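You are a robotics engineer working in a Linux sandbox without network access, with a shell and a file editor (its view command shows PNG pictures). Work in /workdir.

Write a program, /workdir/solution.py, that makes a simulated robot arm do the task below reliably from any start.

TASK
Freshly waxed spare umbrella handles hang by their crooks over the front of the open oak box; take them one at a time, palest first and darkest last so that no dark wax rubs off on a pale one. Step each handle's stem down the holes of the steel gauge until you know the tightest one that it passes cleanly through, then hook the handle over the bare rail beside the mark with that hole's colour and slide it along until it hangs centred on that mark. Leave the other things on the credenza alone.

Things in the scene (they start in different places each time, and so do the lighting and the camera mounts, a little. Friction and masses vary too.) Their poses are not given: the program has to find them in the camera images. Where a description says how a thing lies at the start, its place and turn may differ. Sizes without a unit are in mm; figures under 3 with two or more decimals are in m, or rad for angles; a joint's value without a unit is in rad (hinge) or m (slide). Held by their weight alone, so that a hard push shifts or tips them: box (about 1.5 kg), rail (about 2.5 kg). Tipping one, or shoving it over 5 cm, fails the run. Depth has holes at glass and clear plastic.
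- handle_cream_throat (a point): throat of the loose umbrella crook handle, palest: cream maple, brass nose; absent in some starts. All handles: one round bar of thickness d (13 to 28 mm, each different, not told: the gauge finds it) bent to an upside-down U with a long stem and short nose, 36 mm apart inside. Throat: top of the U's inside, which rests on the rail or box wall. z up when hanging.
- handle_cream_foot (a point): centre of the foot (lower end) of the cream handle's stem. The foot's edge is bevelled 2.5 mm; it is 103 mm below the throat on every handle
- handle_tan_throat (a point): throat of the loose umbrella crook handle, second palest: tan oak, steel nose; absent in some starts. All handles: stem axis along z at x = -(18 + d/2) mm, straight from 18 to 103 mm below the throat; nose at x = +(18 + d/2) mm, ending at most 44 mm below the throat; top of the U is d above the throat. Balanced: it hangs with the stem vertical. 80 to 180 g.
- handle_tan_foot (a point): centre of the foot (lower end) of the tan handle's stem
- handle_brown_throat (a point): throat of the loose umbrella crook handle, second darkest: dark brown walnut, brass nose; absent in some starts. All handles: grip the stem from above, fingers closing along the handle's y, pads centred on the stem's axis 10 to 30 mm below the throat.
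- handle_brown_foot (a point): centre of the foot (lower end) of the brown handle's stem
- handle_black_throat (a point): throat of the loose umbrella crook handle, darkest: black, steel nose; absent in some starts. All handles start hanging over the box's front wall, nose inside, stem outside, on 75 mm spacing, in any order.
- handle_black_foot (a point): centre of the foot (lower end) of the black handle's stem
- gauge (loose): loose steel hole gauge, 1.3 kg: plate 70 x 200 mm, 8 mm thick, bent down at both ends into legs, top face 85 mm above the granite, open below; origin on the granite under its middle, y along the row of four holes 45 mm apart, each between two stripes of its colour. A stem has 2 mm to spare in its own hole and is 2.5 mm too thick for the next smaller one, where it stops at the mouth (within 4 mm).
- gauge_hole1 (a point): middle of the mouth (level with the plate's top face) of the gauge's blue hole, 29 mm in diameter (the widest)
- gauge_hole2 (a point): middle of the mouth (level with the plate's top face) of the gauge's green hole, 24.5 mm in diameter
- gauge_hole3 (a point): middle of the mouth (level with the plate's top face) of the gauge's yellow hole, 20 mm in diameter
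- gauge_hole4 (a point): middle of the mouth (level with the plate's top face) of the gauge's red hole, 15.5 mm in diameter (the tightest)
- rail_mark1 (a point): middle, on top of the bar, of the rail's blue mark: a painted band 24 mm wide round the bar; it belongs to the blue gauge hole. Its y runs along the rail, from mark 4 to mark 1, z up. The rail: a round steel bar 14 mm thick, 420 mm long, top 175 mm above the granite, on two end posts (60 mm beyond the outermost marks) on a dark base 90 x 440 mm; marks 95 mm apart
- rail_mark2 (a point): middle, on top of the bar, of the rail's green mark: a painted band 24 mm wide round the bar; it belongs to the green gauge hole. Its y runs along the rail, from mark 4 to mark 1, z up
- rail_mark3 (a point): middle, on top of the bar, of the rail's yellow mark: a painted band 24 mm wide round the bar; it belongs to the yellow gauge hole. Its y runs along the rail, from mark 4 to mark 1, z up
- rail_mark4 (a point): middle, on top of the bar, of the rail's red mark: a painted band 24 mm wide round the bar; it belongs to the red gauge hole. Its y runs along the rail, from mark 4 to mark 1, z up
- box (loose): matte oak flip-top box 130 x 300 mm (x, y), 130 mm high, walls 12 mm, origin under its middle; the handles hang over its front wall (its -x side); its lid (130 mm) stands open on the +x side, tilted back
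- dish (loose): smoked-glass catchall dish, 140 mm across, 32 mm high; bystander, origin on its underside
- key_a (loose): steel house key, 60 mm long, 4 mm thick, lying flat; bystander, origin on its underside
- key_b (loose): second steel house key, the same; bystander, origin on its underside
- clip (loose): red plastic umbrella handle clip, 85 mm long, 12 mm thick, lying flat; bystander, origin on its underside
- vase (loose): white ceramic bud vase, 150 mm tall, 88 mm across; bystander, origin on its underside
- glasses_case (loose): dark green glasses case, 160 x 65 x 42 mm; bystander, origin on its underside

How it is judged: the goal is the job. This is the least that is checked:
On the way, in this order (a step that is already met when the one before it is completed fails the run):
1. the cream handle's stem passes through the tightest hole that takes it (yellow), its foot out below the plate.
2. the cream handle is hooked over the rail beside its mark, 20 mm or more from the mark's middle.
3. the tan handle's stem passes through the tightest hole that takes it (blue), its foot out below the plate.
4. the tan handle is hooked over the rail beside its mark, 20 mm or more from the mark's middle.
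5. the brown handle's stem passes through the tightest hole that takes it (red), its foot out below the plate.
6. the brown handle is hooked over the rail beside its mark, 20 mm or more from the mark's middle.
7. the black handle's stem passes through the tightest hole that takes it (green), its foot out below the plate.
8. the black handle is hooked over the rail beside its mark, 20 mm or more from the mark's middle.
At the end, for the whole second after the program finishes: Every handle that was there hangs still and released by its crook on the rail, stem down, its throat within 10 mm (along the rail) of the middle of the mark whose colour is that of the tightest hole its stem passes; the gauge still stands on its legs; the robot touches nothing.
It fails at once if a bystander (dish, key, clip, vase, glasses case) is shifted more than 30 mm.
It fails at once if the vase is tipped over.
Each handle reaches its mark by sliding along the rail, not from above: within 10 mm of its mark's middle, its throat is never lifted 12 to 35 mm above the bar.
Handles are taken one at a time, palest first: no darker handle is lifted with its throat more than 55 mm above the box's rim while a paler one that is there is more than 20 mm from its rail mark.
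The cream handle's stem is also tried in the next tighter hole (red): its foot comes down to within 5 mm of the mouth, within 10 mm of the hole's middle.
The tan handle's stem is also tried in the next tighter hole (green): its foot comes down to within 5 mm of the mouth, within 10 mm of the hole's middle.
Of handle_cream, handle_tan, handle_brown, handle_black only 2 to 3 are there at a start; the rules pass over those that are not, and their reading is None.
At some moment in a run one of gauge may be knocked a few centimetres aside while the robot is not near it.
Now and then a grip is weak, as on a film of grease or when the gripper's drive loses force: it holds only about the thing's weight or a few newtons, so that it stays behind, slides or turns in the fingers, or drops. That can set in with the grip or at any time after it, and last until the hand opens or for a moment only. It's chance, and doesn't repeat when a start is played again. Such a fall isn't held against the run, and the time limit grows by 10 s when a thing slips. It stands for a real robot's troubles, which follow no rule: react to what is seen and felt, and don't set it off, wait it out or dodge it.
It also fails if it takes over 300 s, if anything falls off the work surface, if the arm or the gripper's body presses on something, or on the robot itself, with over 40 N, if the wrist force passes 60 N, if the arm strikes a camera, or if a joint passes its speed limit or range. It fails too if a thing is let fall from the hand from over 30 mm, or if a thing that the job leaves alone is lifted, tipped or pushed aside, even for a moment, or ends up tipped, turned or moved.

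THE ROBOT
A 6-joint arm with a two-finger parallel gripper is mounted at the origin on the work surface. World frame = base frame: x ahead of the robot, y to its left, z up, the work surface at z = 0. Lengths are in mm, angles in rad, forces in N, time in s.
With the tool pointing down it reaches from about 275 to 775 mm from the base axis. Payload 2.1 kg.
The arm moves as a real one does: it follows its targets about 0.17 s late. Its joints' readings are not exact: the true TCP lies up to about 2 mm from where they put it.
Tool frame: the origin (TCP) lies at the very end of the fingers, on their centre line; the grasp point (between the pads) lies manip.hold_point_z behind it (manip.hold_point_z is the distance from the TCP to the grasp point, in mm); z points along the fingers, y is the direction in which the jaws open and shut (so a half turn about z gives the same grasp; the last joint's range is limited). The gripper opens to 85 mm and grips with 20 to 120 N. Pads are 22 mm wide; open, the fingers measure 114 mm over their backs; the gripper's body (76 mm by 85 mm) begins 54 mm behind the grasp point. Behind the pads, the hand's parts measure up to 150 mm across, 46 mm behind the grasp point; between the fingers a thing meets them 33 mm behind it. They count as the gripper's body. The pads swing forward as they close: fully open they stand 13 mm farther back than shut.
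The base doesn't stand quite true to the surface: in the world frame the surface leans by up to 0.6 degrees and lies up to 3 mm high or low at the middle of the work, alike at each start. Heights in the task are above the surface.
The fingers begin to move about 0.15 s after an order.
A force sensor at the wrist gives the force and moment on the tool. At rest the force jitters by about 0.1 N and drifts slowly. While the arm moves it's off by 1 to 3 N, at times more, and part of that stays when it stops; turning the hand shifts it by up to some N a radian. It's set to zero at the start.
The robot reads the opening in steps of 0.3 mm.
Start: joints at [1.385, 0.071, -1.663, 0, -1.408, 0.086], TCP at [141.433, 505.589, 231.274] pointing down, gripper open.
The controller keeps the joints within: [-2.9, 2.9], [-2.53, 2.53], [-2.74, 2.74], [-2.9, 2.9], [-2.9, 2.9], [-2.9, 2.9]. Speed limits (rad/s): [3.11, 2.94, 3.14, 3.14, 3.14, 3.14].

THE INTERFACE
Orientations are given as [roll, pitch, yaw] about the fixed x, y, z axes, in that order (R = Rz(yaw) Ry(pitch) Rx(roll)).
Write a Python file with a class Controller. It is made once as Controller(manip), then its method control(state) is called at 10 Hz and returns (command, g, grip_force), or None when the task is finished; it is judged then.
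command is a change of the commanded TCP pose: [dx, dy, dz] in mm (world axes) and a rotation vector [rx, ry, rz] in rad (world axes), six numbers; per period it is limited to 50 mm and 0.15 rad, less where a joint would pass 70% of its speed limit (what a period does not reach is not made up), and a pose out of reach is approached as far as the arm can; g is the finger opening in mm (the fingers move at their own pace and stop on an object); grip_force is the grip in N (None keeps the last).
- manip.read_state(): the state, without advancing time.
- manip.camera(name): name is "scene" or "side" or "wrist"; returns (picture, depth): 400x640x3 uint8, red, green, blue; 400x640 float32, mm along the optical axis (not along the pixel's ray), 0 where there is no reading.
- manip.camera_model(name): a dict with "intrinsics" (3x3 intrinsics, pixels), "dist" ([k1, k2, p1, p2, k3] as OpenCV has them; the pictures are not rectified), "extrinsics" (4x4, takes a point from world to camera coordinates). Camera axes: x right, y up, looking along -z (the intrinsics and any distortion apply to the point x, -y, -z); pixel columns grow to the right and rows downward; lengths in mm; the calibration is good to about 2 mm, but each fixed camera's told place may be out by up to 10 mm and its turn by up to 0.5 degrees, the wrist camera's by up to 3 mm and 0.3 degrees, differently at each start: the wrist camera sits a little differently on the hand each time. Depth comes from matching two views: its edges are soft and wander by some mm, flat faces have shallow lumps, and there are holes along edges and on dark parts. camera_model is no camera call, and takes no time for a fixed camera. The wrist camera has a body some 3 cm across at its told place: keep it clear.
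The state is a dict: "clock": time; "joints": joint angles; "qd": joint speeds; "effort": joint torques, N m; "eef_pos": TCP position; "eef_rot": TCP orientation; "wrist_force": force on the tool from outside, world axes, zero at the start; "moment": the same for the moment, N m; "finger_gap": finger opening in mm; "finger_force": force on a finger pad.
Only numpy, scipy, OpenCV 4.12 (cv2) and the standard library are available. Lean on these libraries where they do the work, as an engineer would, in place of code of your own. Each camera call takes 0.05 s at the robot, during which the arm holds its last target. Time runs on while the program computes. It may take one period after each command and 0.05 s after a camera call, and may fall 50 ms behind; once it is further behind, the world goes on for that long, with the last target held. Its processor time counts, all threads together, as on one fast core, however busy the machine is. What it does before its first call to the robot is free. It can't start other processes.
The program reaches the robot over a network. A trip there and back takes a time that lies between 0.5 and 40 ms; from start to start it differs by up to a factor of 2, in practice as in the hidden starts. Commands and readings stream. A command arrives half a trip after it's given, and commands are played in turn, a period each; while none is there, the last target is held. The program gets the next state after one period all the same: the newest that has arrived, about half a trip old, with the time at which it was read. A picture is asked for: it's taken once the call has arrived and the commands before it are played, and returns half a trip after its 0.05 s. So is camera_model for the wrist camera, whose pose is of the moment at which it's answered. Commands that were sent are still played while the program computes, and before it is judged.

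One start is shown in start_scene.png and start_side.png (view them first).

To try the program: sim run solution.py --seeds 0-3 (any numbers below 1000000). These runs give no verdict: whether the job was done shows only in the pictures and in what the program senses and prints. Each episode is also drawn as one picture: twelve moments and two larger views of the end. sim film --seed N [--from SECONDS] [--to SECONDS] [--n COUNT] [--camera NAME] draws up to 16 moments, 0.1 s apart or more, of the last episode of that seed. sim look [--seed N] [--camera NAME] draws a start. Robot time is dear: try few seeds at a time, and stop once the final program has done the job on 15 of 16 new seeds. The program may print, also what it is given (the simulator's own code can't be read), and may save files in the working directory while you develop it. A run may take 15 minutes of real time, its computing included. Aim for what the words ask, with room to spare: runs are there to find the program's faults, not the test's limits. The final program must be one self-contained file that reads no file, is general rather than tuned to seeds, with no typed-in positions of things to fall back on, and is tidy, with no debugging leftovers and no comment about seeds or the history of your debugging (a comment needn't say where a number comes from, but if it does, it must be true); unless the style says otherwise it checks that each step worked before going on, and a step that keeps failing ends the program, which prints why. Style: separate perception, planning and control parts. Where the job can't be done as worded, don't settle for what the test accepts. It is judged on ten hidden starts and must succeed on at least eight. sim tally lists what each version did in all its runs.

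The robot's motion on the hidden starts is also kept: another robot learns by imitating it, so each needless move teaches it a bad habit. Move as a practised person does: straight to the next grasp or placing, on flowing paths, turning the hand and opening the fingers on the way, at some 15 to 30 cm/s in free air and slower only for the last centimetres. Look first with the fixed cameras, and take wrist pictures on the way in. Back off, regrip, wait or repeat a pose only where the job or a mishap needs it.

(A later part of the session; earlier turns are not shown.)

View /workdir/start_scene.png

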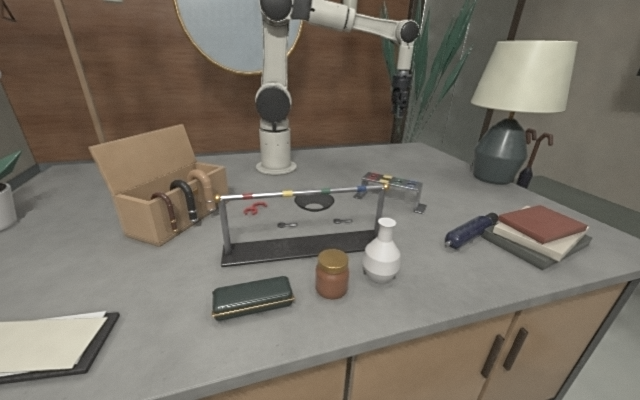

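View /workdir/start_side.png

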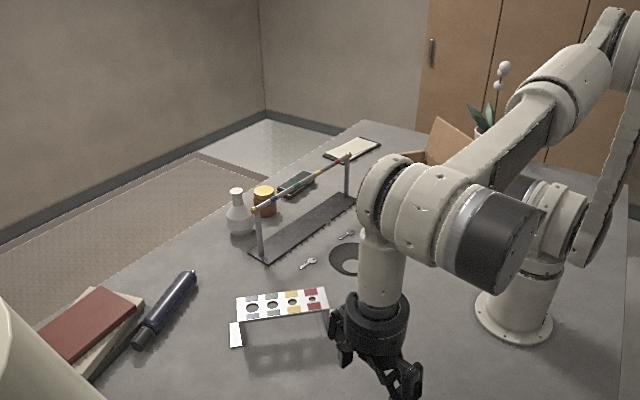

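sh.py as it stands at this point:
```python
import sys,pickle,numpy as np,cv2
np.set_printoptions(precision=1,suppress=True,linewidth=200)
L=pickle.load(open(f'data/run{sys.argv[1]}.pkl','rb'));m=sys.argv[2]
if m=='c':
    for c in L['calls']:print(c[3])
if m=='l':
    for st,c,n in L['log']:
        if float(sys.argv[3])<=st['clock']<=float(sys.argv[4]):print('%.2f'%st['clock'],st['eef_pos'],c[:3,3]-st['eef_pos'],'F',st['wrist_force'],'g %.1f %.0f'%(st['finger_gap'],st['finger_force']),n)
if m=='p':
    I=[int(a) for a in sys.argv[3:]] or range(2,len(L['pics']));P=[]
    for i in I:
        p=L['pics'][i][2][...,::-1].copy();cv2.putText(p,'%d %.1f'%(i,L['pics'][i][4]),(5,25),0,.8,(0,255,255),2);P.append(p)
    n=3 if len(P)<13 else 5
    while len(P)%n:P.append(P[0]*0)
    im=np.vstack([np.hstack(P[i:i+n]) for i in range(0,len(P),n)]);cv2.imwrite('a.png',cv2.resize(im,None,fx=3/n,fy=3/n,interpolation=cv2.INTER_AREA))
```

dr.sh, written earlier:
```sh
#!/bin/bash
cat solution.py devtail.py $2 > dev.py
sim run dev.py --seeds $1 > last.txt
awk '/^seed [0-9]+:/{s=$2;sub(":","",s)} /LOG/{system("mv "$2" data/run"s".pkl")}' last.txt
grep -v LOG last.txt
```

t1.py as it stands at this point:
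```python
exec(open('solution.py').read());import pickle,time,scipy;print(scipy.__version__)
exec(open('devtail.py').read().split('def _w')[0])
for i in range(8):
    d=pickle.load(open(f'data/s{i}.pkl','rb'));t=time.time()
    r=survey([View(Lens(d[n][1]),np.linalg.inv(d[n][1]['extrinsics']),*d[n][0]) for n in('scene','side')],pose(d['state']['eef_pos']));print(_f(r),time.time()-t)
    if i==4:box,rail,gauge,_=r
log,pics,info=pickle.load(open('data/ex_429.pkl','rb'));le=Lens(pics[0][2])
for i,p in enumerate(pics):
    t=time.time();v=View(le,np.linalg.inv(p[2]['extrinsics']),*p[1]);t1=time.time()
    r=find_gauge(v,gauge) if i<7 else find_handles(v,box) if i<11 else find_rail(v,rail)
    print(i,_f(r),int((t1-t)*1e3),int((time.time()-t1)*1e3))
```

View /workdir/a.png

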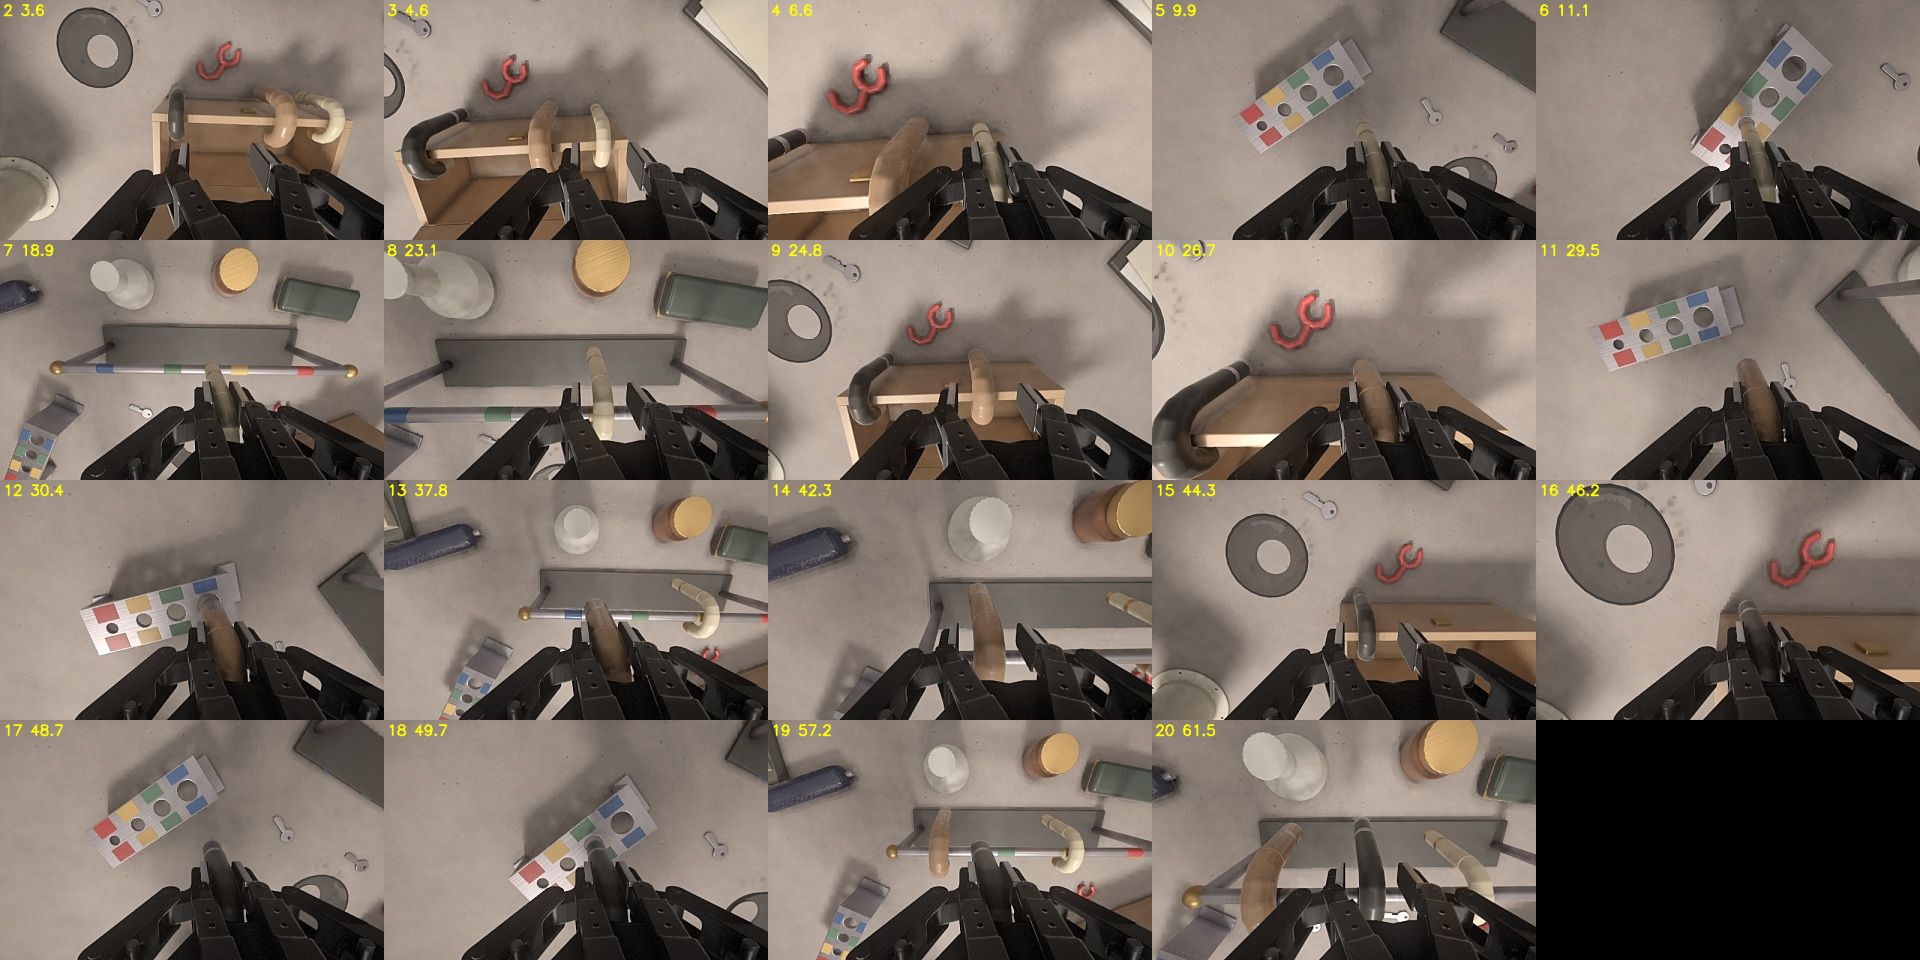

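```bash
cd /workdir; python3 sh.py 4 l 25.8 26.6; python3 sh.py 4 l 39.4 42.4; python3 sh.py 4 l 45.5 46; python3 sh.py 4 l 59.4 61.5; sim film --seed 4 --from 41.2 --to 45.7 --n 16 --camera side
```

View /workdir/pics/film_10_4.png

```text
25.81 [ 514.4 -324.5   94.7] [ 0.1 -0.3 -2.3] F [-0.   0.5  0.1] g 50.9 0 pick/set_fingers
25.91 [ 514.7 -324.6   93.5] [-0.1 -0.2 -1. ] F [0.5 0.6 0.3] g 46.2 0 pick/set_fingers
26.01 [ 514.8 -324.8   93.3] [-0.2 -0.1 -0.8] F [-0.   1.   0.8] g 31.2 0 pick/set_fingers
26.11 [ 514.9 -324.8   93.3] [-0.3 -0.1 -0.9] F [0.3 1.2 4.2] g 25.5 78 pick/set_fingers
26.21 [ 514.9 -324.8   93.3] [-0.3 -0.1  1.7] F [-0.2  1.3  3.9] g 25.5 78 pick/follow
26.31 [ 514.9 -324.8   93.3] [-0.3 -0.1  9.2] F [-0.1  1.3  3.9] g 25.5 78 pick/follow
26.41 [ 514.5 -324.6   93.4] [ 0.1 -0.3 21.5] F [0.7 0.5 0.5] g 25.5 78 pick/follow
26.51 [ 513.4 -324.    96.9] [ 1.2 -0.9 33.1] F [-1.   1.  -1.4] g 25.5 78 pick/follow
39.44 [697.7 105.  140.5] [-0.1 -0.3 -1.9] F [ 0.2  0.7 -1.1] g 25.5 78 hang
39.54 [697.7 105.  139.8] [-0.1 -0.3 -1.9] F [ 0.   0.8 -0.9] g 25.5 78 hang
39.64 [697.7 105.  139.2] [-0.1 -0.3 -1.9] F [ 0.9  1.  -1.4] g 25.5 78 hang
39.74 [697.7 105.  138.6] [-0.1 -0.3 -1.9] F [0.2 0.9 0.2] g 25.5 79 hang
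39.84 [697.9 105.  138.4] [-0.3 -0.3 -0.7] F [0.3 1.1 2.8] g 25.5 79 hang
39.94 [698.  105.  138.2] [-0.5  0.5 -0.5] F [0.3 1.1 5.8] g 25.5 79 hang/follow
40.04 [698.1 105.  138.2] [-0.7  2.6 -0.5] F [0.4 1.  5.8] g 25.5 79 hang/follow
40.14 [698.1 105.  138.3] [-1.1  6.3 -0.5] F [0.5 0.1 5.4] g 25.5 79 hang/follow
40.24 [697.9 105.9 138.3] [-1.4  9.8 -0.5] F [ 2.1 -0.6  4.8] g 25.5 79 hang/follow
40.34 [697.7 108.4 138.3] [-1.6 11.6 -0.4] F [ 1.6 -1.   5.9] g 25.5 79 hang/follow
40.44 [697.4 112.2 138.3] [-1.8 12.2 -0.4] F [ 1.6 -0.7  5.9] g 25.5 79 hang/follow
40.54 [696.9 116.4 138.3] [-1.8 12.2 -0.4] F [ 1.7 -0.7  5. ] g 25.5 79 hang/follow
40.64 [696.5 120.8 138.3] [-1.8 12.2 -0.4] F [2.2 0.5 5.2] g 25.5 79 hang/follow
40.74 [696.  125.2 138.3] [-1.7 11.5 -0.4] F [ 1.7 -0.6  5. ] g 25.5 79 hang/arrive
40.84 [695.6 129.5 138.4] [-1.5  9.4 -0.4] F [ 1.4 -0.6  4.9] g 25.5 79 hang/arrive
40.94 [695.2 133.5 138.4] [-1.1  6.1 -0.4] F [ 1.9 -0.2  5.6] g 25.5 79 hang/arrive
41.04 [694.9 136.5 138.4] [-0.8  3.1 -0.4] F [ 1.5 -0.   5.4] g 25.5 79 hang/arrive
41.14 [694.7 138.2 138.4] [-0.6  1.4 -0.4] F [1.3 0.  5. ] g 25.5 79 hang/arrive
41.24 [694.6 138.8 138.4] [-0.6  0.8 -0.4] F [ 1.8 -0.7  5.6] g 25.5 79 hang/set_fingers
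41.34 [694.6 138.9 138.4] [-0.5  0.7 -0.4] F [ 1.6 -0.3  5.1] g 25.5 79 hang/set_fingers
41.44 [694.5 138.9 138.2] [-0.4  0.6 -0.3] F [ 0.1  0.3 -0.3] g 30.1 0 hang/set_fingers
41.54 [694.1 139.1 137.7] [-0.1  0.4  0.2] F [0.4 0.5 0.3] g 44.9 0 hang/set_fingers
41.64 [694.  139.3 137.6] [0.1 0.3 0.4] F [ 0.2  0.8 -0.1] g 49.6 0 hang/set_fingers
41.74 [693.9 139.4 137.6] [0.1 0.1 3.4] F [0.4 0.9 0. ] g 49.6 0 hang/follow
41.84 [693.9 139.6 137.8] [ 0.1  0.  12.1] F [ 0.7  0.6 -0.1] g 49.6 0 hang/follow
41.94 [693.7 139.5 138.9] [ 0.4  0.  26. ] F [ 0.3  0.3 -0.3] g 49.6 0 hang/follow
42.04 [693.5 139.5 144.4] [ 0.6  0.1 38.6] F [-0.3  0.4 -0.4] g 49.6 0 hang/follow
42.14 [693.8 139.6 156.4] [ 0.3 -0.  44.6] F [ 1.5  0.3 -0.8] g 49.6 0 hang/follow
42.24 [694.3 139.7 172.9] [-3.  -3.7 42.8] F [ 1.1 -0.4  0.2] g 49.6 0 pick/follow
45.58 [ 431.5 -194.4   94. ] [-0.3 -0.1 -0.8] F [0.2 0.4 0.2] g 26.5 0 pick/set_fingers
45.67 [ 431.5 -194.4   94. ] [-0.3 -0.1 -0.7] F [0.  0.7 3.6] g 21.1 78 pick/set_fingers
45.77 [ 431.6 -194.4   94. ] [-0.3 -0.1  1.8] F [-0.1  1.   3.6] g 21.1 78 pick/follow
45.88 [ 431.5 -194.4   93.9] [-0.3 -0.1  9.3] F [-0.1  0.9  4.7] g 21.1 78 pick/follow
45.98 [ 431.  -194.2   94.2] [ 0.2 -0.3 21.6] F [ 0.3  0.7 -0.2] g 21.1 78 pick/follow
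59.42 [697.6  79.6 137.7] [-0.  -3.5 -0.4] F [0.2 1.4 4.4] g 21.1 79 hang/follow
59.52 [697.7  79.2 137.7] [ 0.4 -7.3 -0.4] F [1.3 2.2 4. ] g 21.1 79 hang/follow
59.62 [697.9  77.7 137.7] [  0.7 -10.7  -0.5] F [1.9 2.3 3.9] g 21.1 79 hang/follow
59.72 [698.2  74.5 137.7] [  0.9 -12.4  -0.5] F [1.3 2.8 3.7] g 21.1 79 hang/follow
59.82 [698.6  70.  137.6] [  1.  -12.9  -0.5] F [1.5 1.6 4. ] g 21.1 79 hang/follow
59.92 [699.1  65.  137.6] [  1.  -12.9  -0.5] F [1.9 1.6 3.9] g 21.1 79 hang/follow
60.02 [699.5  60.  137.6] [  1.  -12.1  -0.5] F [1.4 1.6 4.3] g 21.1 79 hang/arrive
60.12 [699.9  55.2 137.5] [ 0.9 -9.7 -0.4] F [1.8 2.4 6. ] g 21.1 79 hang/arrive
60.22 [700.3  50.7 137.4] [ 0.6 -6.  -0.4] F [1.5 3.  8.2] g 21.1 79 hang/arrive
60.32 [700.6  47.2 137.4] [ 0.3 -2.6 -0.4] F [1.9 2.7 7.9] g 21.1 79 hang/arrive
60.42 [700.8  45.3 137.4] [ 0.1 -0.6 -0.4] F [2.1 2.5 7.7] g 21.1 79 hang/set_fingers
60.52 [700.9  44.6 137.4] [-0.   0.1 -0.4] F [1.8 2.6 7.8] g 21.1 79 hang/set_fingers
60.62 [700.7  44.4 137.2] [ 0.2  0.2 -0.2] F [-0.4  1.1 -0. ] g 25.8 0 hang/set_fingers
60.72 [700.5  44.3 136.6] [0.4 0.3 0.5] F [0.  1.1 0.3] g 40.5 0 hang/set_fingers
60.82 [700.4  44.3 136.4] [0.4 0.3 0.7] F [0.2 1.  0.4] g 45.2 0 hang/set_fingers
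60.92 [700.4  44.4 136.4] [0.4 0.3 3.7] F [ 0.2  1.  -0.1] g 45.2 0 hang/follow
61.02 [700.4  44.4 136.4] [ 0.4  0.2 12.6] F [-0.1  0.8 -0. ] g 45.2 0 hang/follow
61.12 [700.3  44.4 137.7] [ 0.6  0.2 26.3] F [-0.3  0.8 -0.9] g 45.2 0 hang/follow
61.22 [700.2  44.4 143.6] [ 0.6  0.2 38.4] F [ 0.5  1.  -0.2] g 45.2 0 hang/follow
61.32 [700.6  44.4 155.6] [ 0.3  0.2 44.4] F [ 0.5  1.2 -1.4] g 45.2 0 hang/follow
61.42 [701.1  44.5 172.1] [-0.2  0.1 43. ] F [-0.4 -0.2 -1.3] g 45.2 0 arrive
picture: /workdir/pics/part_0_4.png
```

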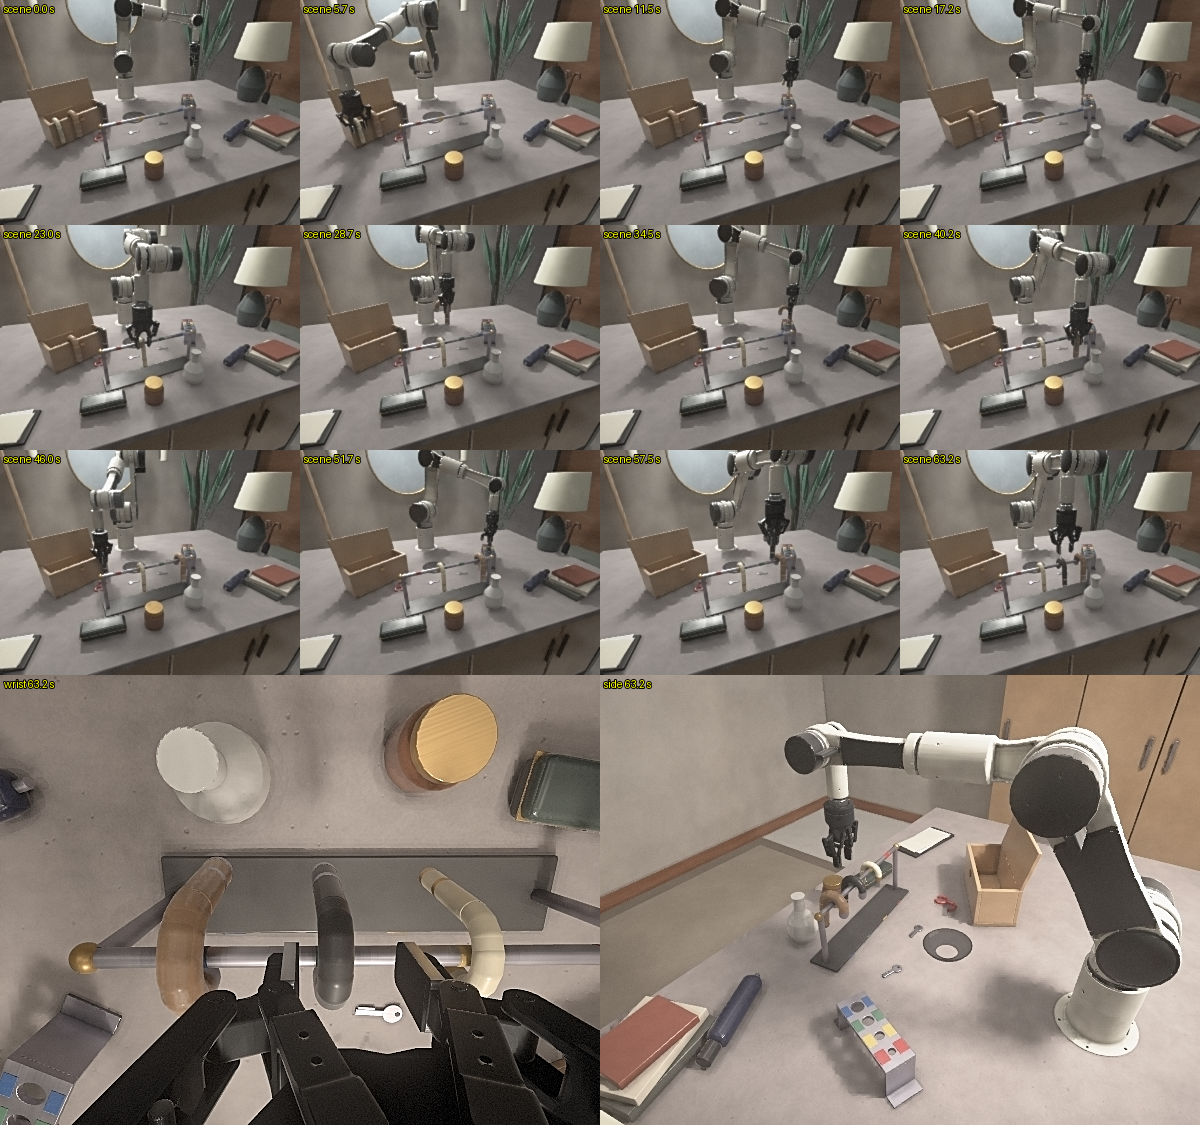

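```bash
cd /workdir; cat > h.py <<'E'
exec(open('solution.py').read());import pickle,time,sys
exec(open('devtail.py').read().split('def _w')[0])
def load(s):
    L=pickle.load(open(f'data/run{s}.pkl','rb'));return L
_ls={}
def vw(L,i):
    p=L['pics'][i];k=p[0]['intrinsics'][0,0]
    if k not in _ls:_ls[k]=Lens(p[0])
    return View(_ls[k],*p[1:4])
_d=pickle.load(open('data/s0.pkl','rb'));MOUNT=np.linalg.inv(_d['wrist'][1]['extrinsics']@pose(_d['state']['eef_pos'],*_d['state']['eef_rot'][::-1]))
E
cat > t2.py <<'E'
exec(open('h.py').read())
L=load(4);R=[]
for i in (5,11,17,6,14,8):
    v=vw(L,i);tool=v.frame@np.linalg.inv(MOUNT);p=to_local(tool,v.points);ims=[]
    for ax,k in ((0,abs(p[:,1])<4),(0,abs(p[:,1])<80),(1,p[:,2]<80)):
        im=np.full((440,320,3),255,np.uint8);q=p[k];q=q[(abs(q[:,ax])<79)&(abs(q[:,2])<109)]
        im[::40]=220;im[:,::40]=220;im[220]=(0,0,255);im[:,160]=(0,0,255)
        im[(q[:,2]*2+220).astype(int),(q[:,ax]*2+160).astype(int)]=0;ims.append(im)
    R.append(np.vstack(ims))
cv2.imwrite('a.png',np.hstack(R))
E
python3 t2.py
```

View /workdir/a.png

```bash
cd /workdir; time ./dr.sh 0-3; for s in 0 1 2 3; do echo == $s; python3 sh.py $s c; done
```

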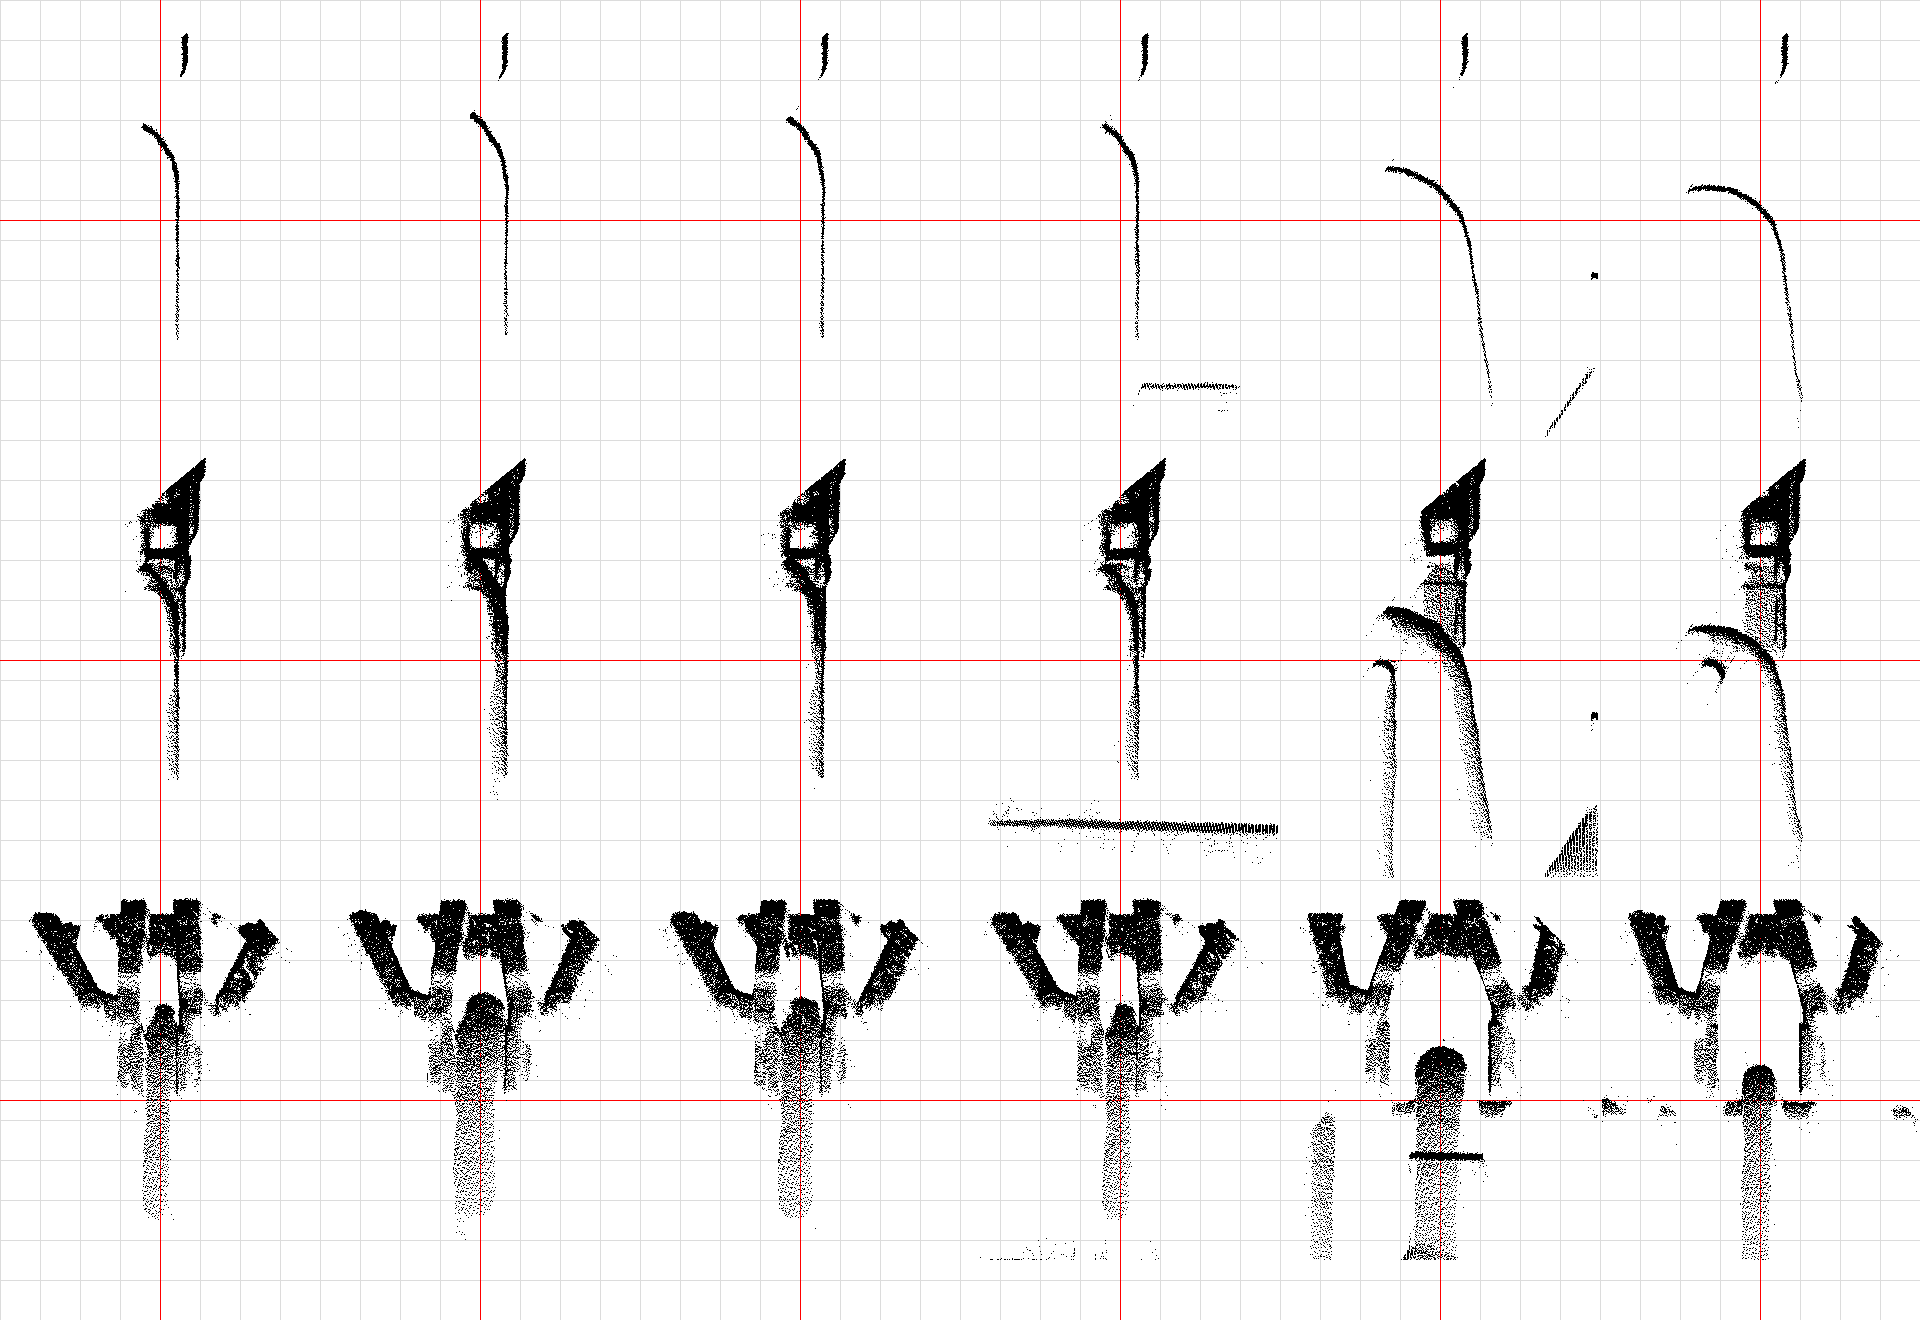

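```text
seed 0: ran (37.06 s, 0.12 s of it while the program computed)
  peaks (forces smoothed over 0.04 s; joint_speed as a share of its limit): {'wrist_N': 10.32, 'joint_speed': 0.37}
  printed:
    cream yellow True
    cream red False
    None
    brown red True
    None
seed 1: ran (40.89 s, 0.22 s of it while the program computed)
  peaks (forces smoothed over 0.04 s; joint_speed as a share of its limit): {'wrist_N': 12.24, 'joint_speed': 0.37}
  printed:
    cream yellow True
    cream red False
    None
    tan blue True
    tan green False
    [-1.6 -1.2  1.8]
seed 2: ran (42.53 s, 0.16 s of it while the program computed)
  peaks (forces smoothed over 0.04 s; joint_speed as a share of its limit): {'wrist_N': 8.1, 'joint_speed': 0.37}
  printed:
    brown red True
    None
    black green True
    black yellow False
    [-0.6  0.7  0.2]
seed 3: ran (40.96 s, 0.1 s of it while the program computed)
  peaks (forces smoothed over 0.04 s; joint_speed as a share of its limit): {'wrist_N': 11.15, 'joint_speed': 0.28}
  printed:
    cream yellow True
    cream red False
    None
    black green True
    black yellow False
    Stopped: the arm does not reach its target.
seed 0 drawn, picture: /workdir/pics/film_14_0.png
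seed 1 drawn, picture: /workdir/pics/film_14_1.png
seed 2 drawn, picture: /workdir/pics/film_14_2.png
seed 3 drawn, picture: /workdir/pics/film_14_3.png
4 run
== 0
0.0 #1 survey 39ms ([ 491.7 -212.4    0.     0.     0.   -94.1], [689.3  32.2 175.    0.    0.    7. ], [436.8 186.8  85.    0.    0.   48.1], (220, 3))
3.2 #2 find_hanging 23ms ([ 603.  -176.1  130.5   -1.2    1.1  -91.9], 17.1, [188. 172. 144.])
3.2 #2 find_hanging 19ms ([ 522.7 -170.6  131.3   -0.6    0.9  -95.9], 12.8, [93. 67. 57.])
3.2 #2 find_handles 55ms (cream([ 603.  -176.1  130.5   -1.2    1.1  -91.9], 17.1), brown([ 522.7 -170.6  131.3   -0.6    0.9  -95.9], 12.8))
4.1 #3 find_hanging 15ms ([ 602.6 -175.4  131.2   -0.5    1.6  -91. ], 17.5, [212. 194. 163.])
6.0 #4 find_held 27ms [-26.1   1.1 -34.4 179.4  -1.1 180. ]
7.8 #5 find_held 15ms [-26.2   1.  -34.8 179.4  -1.  180. ]
7.8 #5 find_gauge 186ms [436.6 186.3  87.9   0.    0.   47.2]
8.8 #6 find_held 15ms [-26.2   1.1 -34.7 179.3  -1.1 180. ]
8.8 #6 find_gauge 51ms [436.8 183.5  88.1   0.    0.   47.6]
15.8 #7 find_held 16ms [-26.1   1.2 -34.5 179.4  -0.9 180. ]
15.8 #7 find_rail 11ms [690.9  30.9 175.    0.6   0.    6. ]
20.1 #8 find_hanging 19ms None
21.9 #9 find_hanging 19ms ([ 522.2 -170.4  130.7   -1.2    0.1  -98. ], 13.2, [101.  72.  61.])
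23.8 #10 find_held 15ms [-23.6   1.2 -36.3 179.3  -0.7 180. ]
25.4 #11 find_held 15ms [-24.    1.2 -36.7 179.5  -1.2 180. ]
25.4 #11 find_gauge 51ms [436.9 184.2  88.4   0.    0.   47.3]
26.3 #12 find_held 16ms [-23.9   1.2 -36.8 179.4  -1.1 180. ]
26.3 #12 find_gauge 63ms [436.4 183.7  88.4   0.    0.   47.5]
31.0 #13 find_held 11ms [-23.9   1.1 -36.6 179.5  -1.  179.9]
31.0 #13 find_rail 12ms [690.8  31.4 175.6   0.7  -0.    6.2]
35.2 #14 find_hanging 15ms None
== 1
0.0 #1 survey 35ms ([ 498.9 -220.1    0.     0.     0.   -83.8], [627.6 116.8 175.    0.    0.   -2.3], [388.8 280.8  85.    0.    0.   58.7], (202, 3))
3.2 #2 find_hanging 16ms ([ 524.1 -166.9  132.8   -0.7    0.8  -82.2], 25.9, [174. 140. 110.])
3.2 #2 find_hanging 15ms ([ 442.3 -177.   133.1   -0.1    1.1  -83.8], 17.6, [207. 189. 159.])
3.2 #2 find_hanging 27ms None
3.2 #2 find_handles 75ms (cream([ 442.3 -177.   133.1   -0.1    1.1  -83.8], 17.6), tan([ 524.1 -166.9  132.8   -0.7    0.8  -82.2], 25.9))
3.8 #3 find_hanging 15ms ([ 442.1 -176.9  132.    -0.7    0.8  -84.4], 17.7, [205. 187. 157.])
5.8 #4 find_held 19ms [-26.5  -1.8 -35.8 179.9  -0.9 180. ]
7.7 #5 find_held 19ms [ -26.3   -2.   -35.7 -179.8   -0.6  180. ]
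7.7 #5 find_gauge 179ms [ 386.7  288.6   89.3    0.     0.  -119.8]
9.0 #6 find_held 20ms [ -26.4   -2.1  -35.8 -179.9   -0.8  179.9]
9.0 #6 find_gauge 51ms [ 385.9  285.9   89.3    0.     0.  -119.4]
16.5 #7 find_held 16ms [ -26.3   -2.   -35.7 -179.8   -0.6  179.9]
16.5 #7 find_rail 15ms [624.2 111.4 176.7   0.3   0.   -3.5]
20.9 #8 find_hanging 20ms None
23.1 #9 find_hanging 12ms ([ 523.7 -166.9  131.9   -0.5   -0.1  -83.2], 26.4, [172. 139. 109.])
25.0 #10 find_held 16ms [-30.5  -1.9 -35.5 179.6  -0.3 180. ]
27.0 #11 find_held 16ms [-30.5  -1.9 -35.4 179.7  -0.3 180. ]
27.0 #11 find_gauge 55ms [ 386.3  288.4   89.5    0.     0.  -119.8]
27.9 #12 find_held 16ms [-30.6  -2.1 -35.4 180.   -0.5 180. ]
27.9 #12 find_gauge 55ms [ 385.8  286.1   89.7    0.     0.  -119.3]
34.9 #13 find_held 15ms [-30.5  -2.  -35.3 180.   -0.2 180. ]
34.9 #13 find_rail 11ms [624.2 111.7 176.4   0.3   0.   -3.7]
39.2 #14 find_hanging 15ms ([631.7 252.7 178.9  -0.5   3.5 178. ], 26.8, [114.  93.  75.])
== 2
0.0 #1 survey 39ms ([ 398.  -285.1    0.     0.     0.  -123. ], [653.5  20.8 175.    0.    0.    2.5], [366.8 405.   85.    0.    0.  130.7], (216, 3))
3.3 #2 find_hanging 21ms ([ 386.  -234.   132.9    0.1    0.7 -127.5], 22.0, [65. 59. 52.])
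3.3 #2 find_hanging 15ms ([ 510.7 -316.9  132.7   -0.5    1.2 -122.6], 11.8, [85. 58. 48.])
3.3 #2 find_handles 52ms (brown([ 510.7 -316.9  132.7   -0.5    1.2 -122.6], 11.8), black([ 386.  -234.   132.9    0.1    0.7 -127.5], 22.0))
4.3 #3 find_hanging 15ms ([ 512.3 -315.   130.4   -0.7    0.6 -121.5], 13.1, [104.  73.  62.])
6.2 #4 find_held 20ms [ -23.8    0.6  -35.4  179.1   -0.2 -180. ]
9.5 #5 find_held 15ms [ -24.     0.4  -35.6  179.4   -0.4 -180. ]
9.5 #5 find_gauge 189ms [354.2 396.2  89.6   0.    0.  -52.1]
11.6 #6 find_held 16ms [ -23.7    0.5  -35.4  179.3   -0.1 -180. ]
11.6 #6 find_gauge 47ms [354.8 393.1  89.7   0.    0.  -52.4]
17.2 #7 find_held 15ms [ -23.7    0.6  -35.5  179.4   -0.2 -180. ]
17.2 #7 find_rail 11ms [651.5  13.7 175.4   0.2   0.    1.9]
21.7 #8 find_hanging 24ms None
23.1 #9 find_hanging 24ms ([ 386.1 -232.   133.2   -0.8    0.7 -127.6], 21.5, [65. 58. 52.])
25.0 #10 find_held 20ms [ -28.8    0.3  -34.1  179.6    0.3 -180. ]
27.8 #11 find_held 15ms [ -28.6    0.3  -33.9  179.6    0.5 -180. ]
27.8 #11 find_gauge 55ms [354.8 397.7  89.3   0.    0.  -53.1]
28.7 #12 find_held 15ms [ -28.9    0.3  -34.1  179.8    0.1 -180. ]
28.7 #12 find_gauge 95ms [353.4 395.   89.6   0.    0.  -52.6]
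36.5 #13 find_held 16ms [ -28.7    0.2  -34.   179.7    0.3 -179.9]
36.5 #13 find_rail 12ms [649.6  14.4 175.7   0.2  -0.    2. ]
40.8 #14 find_hanging 15ms ([ 647.3   62.5  176.1    0.3    2.  -178.4], 22.0, [56. 51. 45.])
== 3
0.0 #1 survey 43ms ([ 395.7 -257.2    0.     0.     0.  -131.9], [656.   45.9 175.    0.    0.    4.4], [390.5 321.2  85.    0.    0.   56.9], (204, 3))
3.2 #2 find_hanging 20ms ([ 387.1 -192.6  133.7   -1.2   -0.6 -136.1], 22.0, [63.  57.  51.5])
3.2 #2 find_hanging 23ms ([ 445.5 -246.8  133.3   -1.1    0.3 -136.2], 16.9, [184. 167. 139.])
3.2 #2 find_handles 55ms (cream([ 445.5 -246.8  133.3   -1.1    0.3 -136.2], 16.9), black([ 387.1 -192.6  133.7   -1.2   -0.6 -136.1], 22.0))
3.9 #3 find_hanging 15ms ([ 446.6 -246.7  132.2   -0.6   -0.2 -135.5], 17.5, [200. 183. 154.])
5.9 #4 find_held 20ms [-25.5   0.4 -35.9 179.4   0.1 180. ]
8.4 #5 find_held 16ms [-25.5   0.2 -36.  179.4   0.1 180. ]
8.4 #5 find_gauge 179ms [392.9 315.7  89.9   0.    0.   60.8]
9.3 #6 find_held 19ms [-25.6   0.4 -36.  179.3  -0.1 180. ]
9.3 #6 find_gauge 55ms [392.5 315.3  89.7   0.    0.   60.9]
16.7 #7 find_held 14ms [-25.6   0.3 -36.  179.4  -0.1 180. ]
16.7 #7 find_rail 12ms [658.   42.3 176.3   0.4   0.    3.1]
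20.9 #8 find_hanging 20ms None
22.6 #9 find_hanging 11ms ([ 386.8 -193.2  133.8   -0.6    0.7 -134.5], 22.2, [64. 59. 53.])
24.5 #10 find_held 27ms [ -28.1    0.3  -34.6  179.5   -0.3 -180. ]
26.7 #11 find_held 14ms [ -27.9    0.4  -34.4  179.3   -0.  -180. ]
26.7 #11 find_gauge 57ms [392.7 315.2  89.7   0.    0.   60.7]
27.6 #12 find_held 16ms [ -28.1    0.3  -34.6  179.3   -0.3 -180. ]
27.6 #12 find_gauge 55ms [392.3 314.8  89.5   0.    0.   60.8]
34.9 #13 find_held 12ms [ -28.1    0.3  -34.5  179.4   -0.3 -180. ]
34.9 #13 find_rail 15ms [656.9  43.5 176.1   0.5  -0.    3.2]

real	2m27.768s
user	0m0.062s
sys	0m0.046s
```

```bash
cd /workdir; python3 sh.py 3 l 35.7 39; cat > t3.py <<'E'
exec(open('h.py').read())
for s,I in ((4,(8,13,14,19,20)),(0,(8,13,14)),(1,(8,13,14)),(2,(8,13,14)),(3,(8,13))):
  L=load(s);H=[c[2] for c in L['calls'] if c[0]=='find_hanging' and c[2][0][2,3]>160]
  for h in H:
    for i in I:
      v=vw(L,i);tool=v.frame@np.linalg.inv(MOUNT);p=to_local(tool,v.points);k=~((p[:,2]<2)&((abs(p[:,1])>h[1]/2+5)|(p[:,2]<-55))&(abs(p[:,1])<70));v.points=v.points[k];v.colours=v.colours[k]
      try:r=find_hanging(v,*h)
      except Exception as e:r=e
      if r:print(s,i,round(h[1]),_f(r))
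E
python3 t3.py; sim film --seed 4 --from 60.5 --to 63.2 --n 16 --camera wrist
```

```text
35.75 [680.1 127.4 161.8] [ -0.1  -0.1 -15.6] F [ 1.  -1.5 -2.3] g 21.1 78 hang/arrive
35.85 [680.  127.4 153.3] [ 0.  -0.1 -7.2] F [-0.4 -0.8 -2.7] g 21.1 78 hang/arrive
35.95 [680.1 127.4 148.8] [ 0.  -0.1 -2.7] F [-0.4  0.2 -1.4] g 21.1 78 hang/arrive
36.05 [680.2 127.5 147.3] [-0.1 -0.1 -1.8] F [ 0.  -0.5 -2.2] g 21.1 78 hang
36.15 [680.4 127.5 147.1] [-0.3 -0.2 -2.1] F [-0.4 -0.3 -2. ] g 21.1 78 hang
36.25 [680.4 127.5 146.6] [-0.3 -0.2 -2.3] F [-0.2 -0.  -1.8] g 21.1 78 hang
36.35 [680.3 127.5 145.9] [-0.2 -0.1 -2.1] F [-0.2 -0.2 -1.6] g 21.1 78 hang
36.45 [680.2 127.5 145.1] [-0.1 -0.1 -2. ] F [-0.2 -0.6 -1.6] g 21.1 78 hang
36.55 [680.2 127.4 144.4] [-0.1 -0.1 -1.9] F [-0.1 -0.3 -1.9] g 21.1 78 hang
36.65 [680.2 127.4 143.8] [-0.1 -0.1 -1.9] F [-0.2 -0.3 -1.7] g 21.1 78 hang
36.75 [680.2 127.5 143.2] [-0.1 -0.1 -1.9] F [-0.  -0.5 -1.8] g 21.1 78 hang
36.85 [680.3 127.5 142.9] [-0.2 -0.2 -0.5] F [-0.3 -0.5  1.7] g 21.1 79 hang
36.95 [680.4 127.5 142.8] [-0.3 -1.  -0.4] F [-0.1 -0.5  4.1] g 21.1 79 hang/follow
37.05 [680.4 127.5 142.7] [-0.1 -3.5 -0.4] F [-0.  -0.6  4.2] g 21.1 79 hang/follow
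37.15 [680.4 127.5 142.7] [ 0.1 -7.7 -0.4] F [0.4 0.5 5. ] g 21.1 79 hang/follow
37.25 [680.5 126.5 142.6] [  0.3 -11.7  -0.3] F [1.7 2.4 7.7] g 21.1 79 hang/follow
37.35 [680.8 123.6 142.5] [  0.3 -13.8  -0.3] F [2.3 2.3 8.7] g 21.1 79 hang/follow
37.45 [681.  119.3 142.5] [  0.3 -14.5  -0.3] F [2.7 1.8 8.5] g 21.1 79 hang/follow
37.55 [681.3 114.4 142.5] [  0.3 -14.6  -0.4] F [2.7 1.9 7.5] g 21.1 79 hang/follow
37.65 [681.6 109.5 142.5] [  0.3 -13.8  -0.4] F [3.  1.5 8.7] g 21.1 79 hang/arrive
37.75 [681.9 104.5 142.5] [  0.1 -11.3  -0.4] F [2.2 2.2 7.4] g 21.1 79 hang/arrive
37.85 [682.2 100.  142.4] [-0.1 -7.6 -0.4] F [1.7 1.4 8. ] g 21.1 79 hang/arrive
37.95 [682.4  96.5 142.4] [-0.3 -4.1 -0.4] F [1.8 2.4 7.3] g 21.1 79 hang/arrive
38.05 [682.5  94.6 142.4] [-0.4 -2.2 -0.3] F [2.  1.7 8. ] g 21.1 79 hang/arrive
38.15 [682.5  93.9 142.4] [-0.4 -1.5 -0.3] F [1.8 2.  7.9] g 21.1 79 hang/arrive
38.25 [682.5  93.8 142.4] [-0.5 -1.4 -0.3] F [1.7 2.  8.2] g 21.1 79 hang/arrive
38.35 [682.5  93.8 142.4] [-0.5 -1.4 -0.3] F [1.7 2.2 8. ] g 21.1 79 hang/arrive
38.45 [682.5  93.8 142.4] [-0.5 -1.4 -0.3] F [1.7 2.1 8. ] g 21.1 79 hang/arrive
38.55 [682.5  93.8 142.4] [-0.5 -1.4 -0.3] F [1.8 2.  8. ] g 21.1 79 hang/arrive
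38.65 [682.5  93.8 142.4] [-0.5 -1.4 -0.3] F [1.6 2.  7.9] g 21.1 79 hang/arrive
38.75 [682.5  93.8 142.4] [-0.5 -1.4 -0.3] F [1.8 2.1 7.9] g 21.1 79 hang/arrive
38.85 [682.5  93.8 142.4] [-0.5 -1.4 -0.3] F [1.8 2.1 7.8] g 21.1 79 hang/arrive
38.95 [682.5  93.8 142.4] [-0.5 -1.4 -0.3] F [1.6 2.1 8. ] g 21.1 79 hang/arrive
4 8 16 ([ 683.6  -53.3  173.7   -0.7    7.  -175.2], 17.8, [144. 128. 107.])
4 13 16 ([ 682.9  -53.7  172.4   -0.3    5.  -174.6], 17.1, [160.  145.  120.5])
4 14 16 ([ 683.8  -53.5  169.2   -0.3    5.1 -174.3], 16.6, [133. 118.  96.])
4 19 16 ([ 682.3  -53.5  172.5   -0.7    6.  -175.5], 17.0, [166. 151. 126.])
4 20 16 ([ 683.   -53.5  172.    -0.5    5.3 -175.9], 17.8, [143. 127. 105.])
4 14 25 ([ 662.8  136.   174.8   -0.7    8.2 -176.1], 26.8, [113.  90.  71.])
4 19 25 ([ 662.7  136.4  173.     0.1    5.9 -175.5], 27.0, [144. 118.  95.])
4 20 25 ([ 663.6  136.2  173.5    0.1    5.8 -175.4], 26.9, [120.  95.  75.])
4 20 21 ([ 672.5   41.7  172.7   -1.3   14.7 -175.5], 22.1, [65. 59. 54.])
0 8 16 ([ 694.3  -15.2  176.3   -0.6    4.6 -176. ], 18.4, [154. 139. 116.])
0 13 16 ([ 694.6  -14.5  175.4   -1.4    5.9 -175.7], 17.6, [190.5 174.  146. ])
0 14 16 ([ 695.5  -14.9  175.9    0.1    4.8 -174.8], 17.7, [153. 137. 112.])
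0 14 12 ([ 705.7 -109.5  174.7   -0.4    2.  -175.4], 13.4, [84. 63. 53.])
1 8 16 ([620.5  63.9 177.7  -0.4  10.1 178.1], 18.0, [155.  141.5 117.5])
1 13 16 ([619.5  63.4 176.8   0.5   6.7 179.7], 17.2, [170. 156. 130.])
1 14 16 ([620.7  65.  176.4  -1.2   5.9 176.4], 16.5, [118. 107.  87.])
1 14 25 ([631.7 252.7 178.9  -0.5   3.5 178. ], 26.8, [114.  93.  75.])
2 8 12 ([ 655.5 -127.2  176.5   -0.2    5.4  179.8], 13.0, [78. 57. 49.])
2 13 12 ([ 653.6 -127.2  176.4   -1.     5.3  179.5], 12.0, [87. 59. 48.])
2 14 12 ([ 655.2 -127.7  173.9   -0.5    3.8 -178.1], 11.9, [78. 52. 43.])
2 14 21 ([ 647.3   62.5  176.1    0.3    2.  -178.4], 22.0, [56. 51. 45.])
3 8 16 ([659.1  -3.8 176.3  -1.2  10.2 179.7], 17.7, [181. 166. 138.])
3 13 16 ([ 658.2   -3.8  176.4   -0.1    6.1 -179.7], 17.3, [207. 190. 161.])
picture: /workdir/pics/part_1_4.png
```

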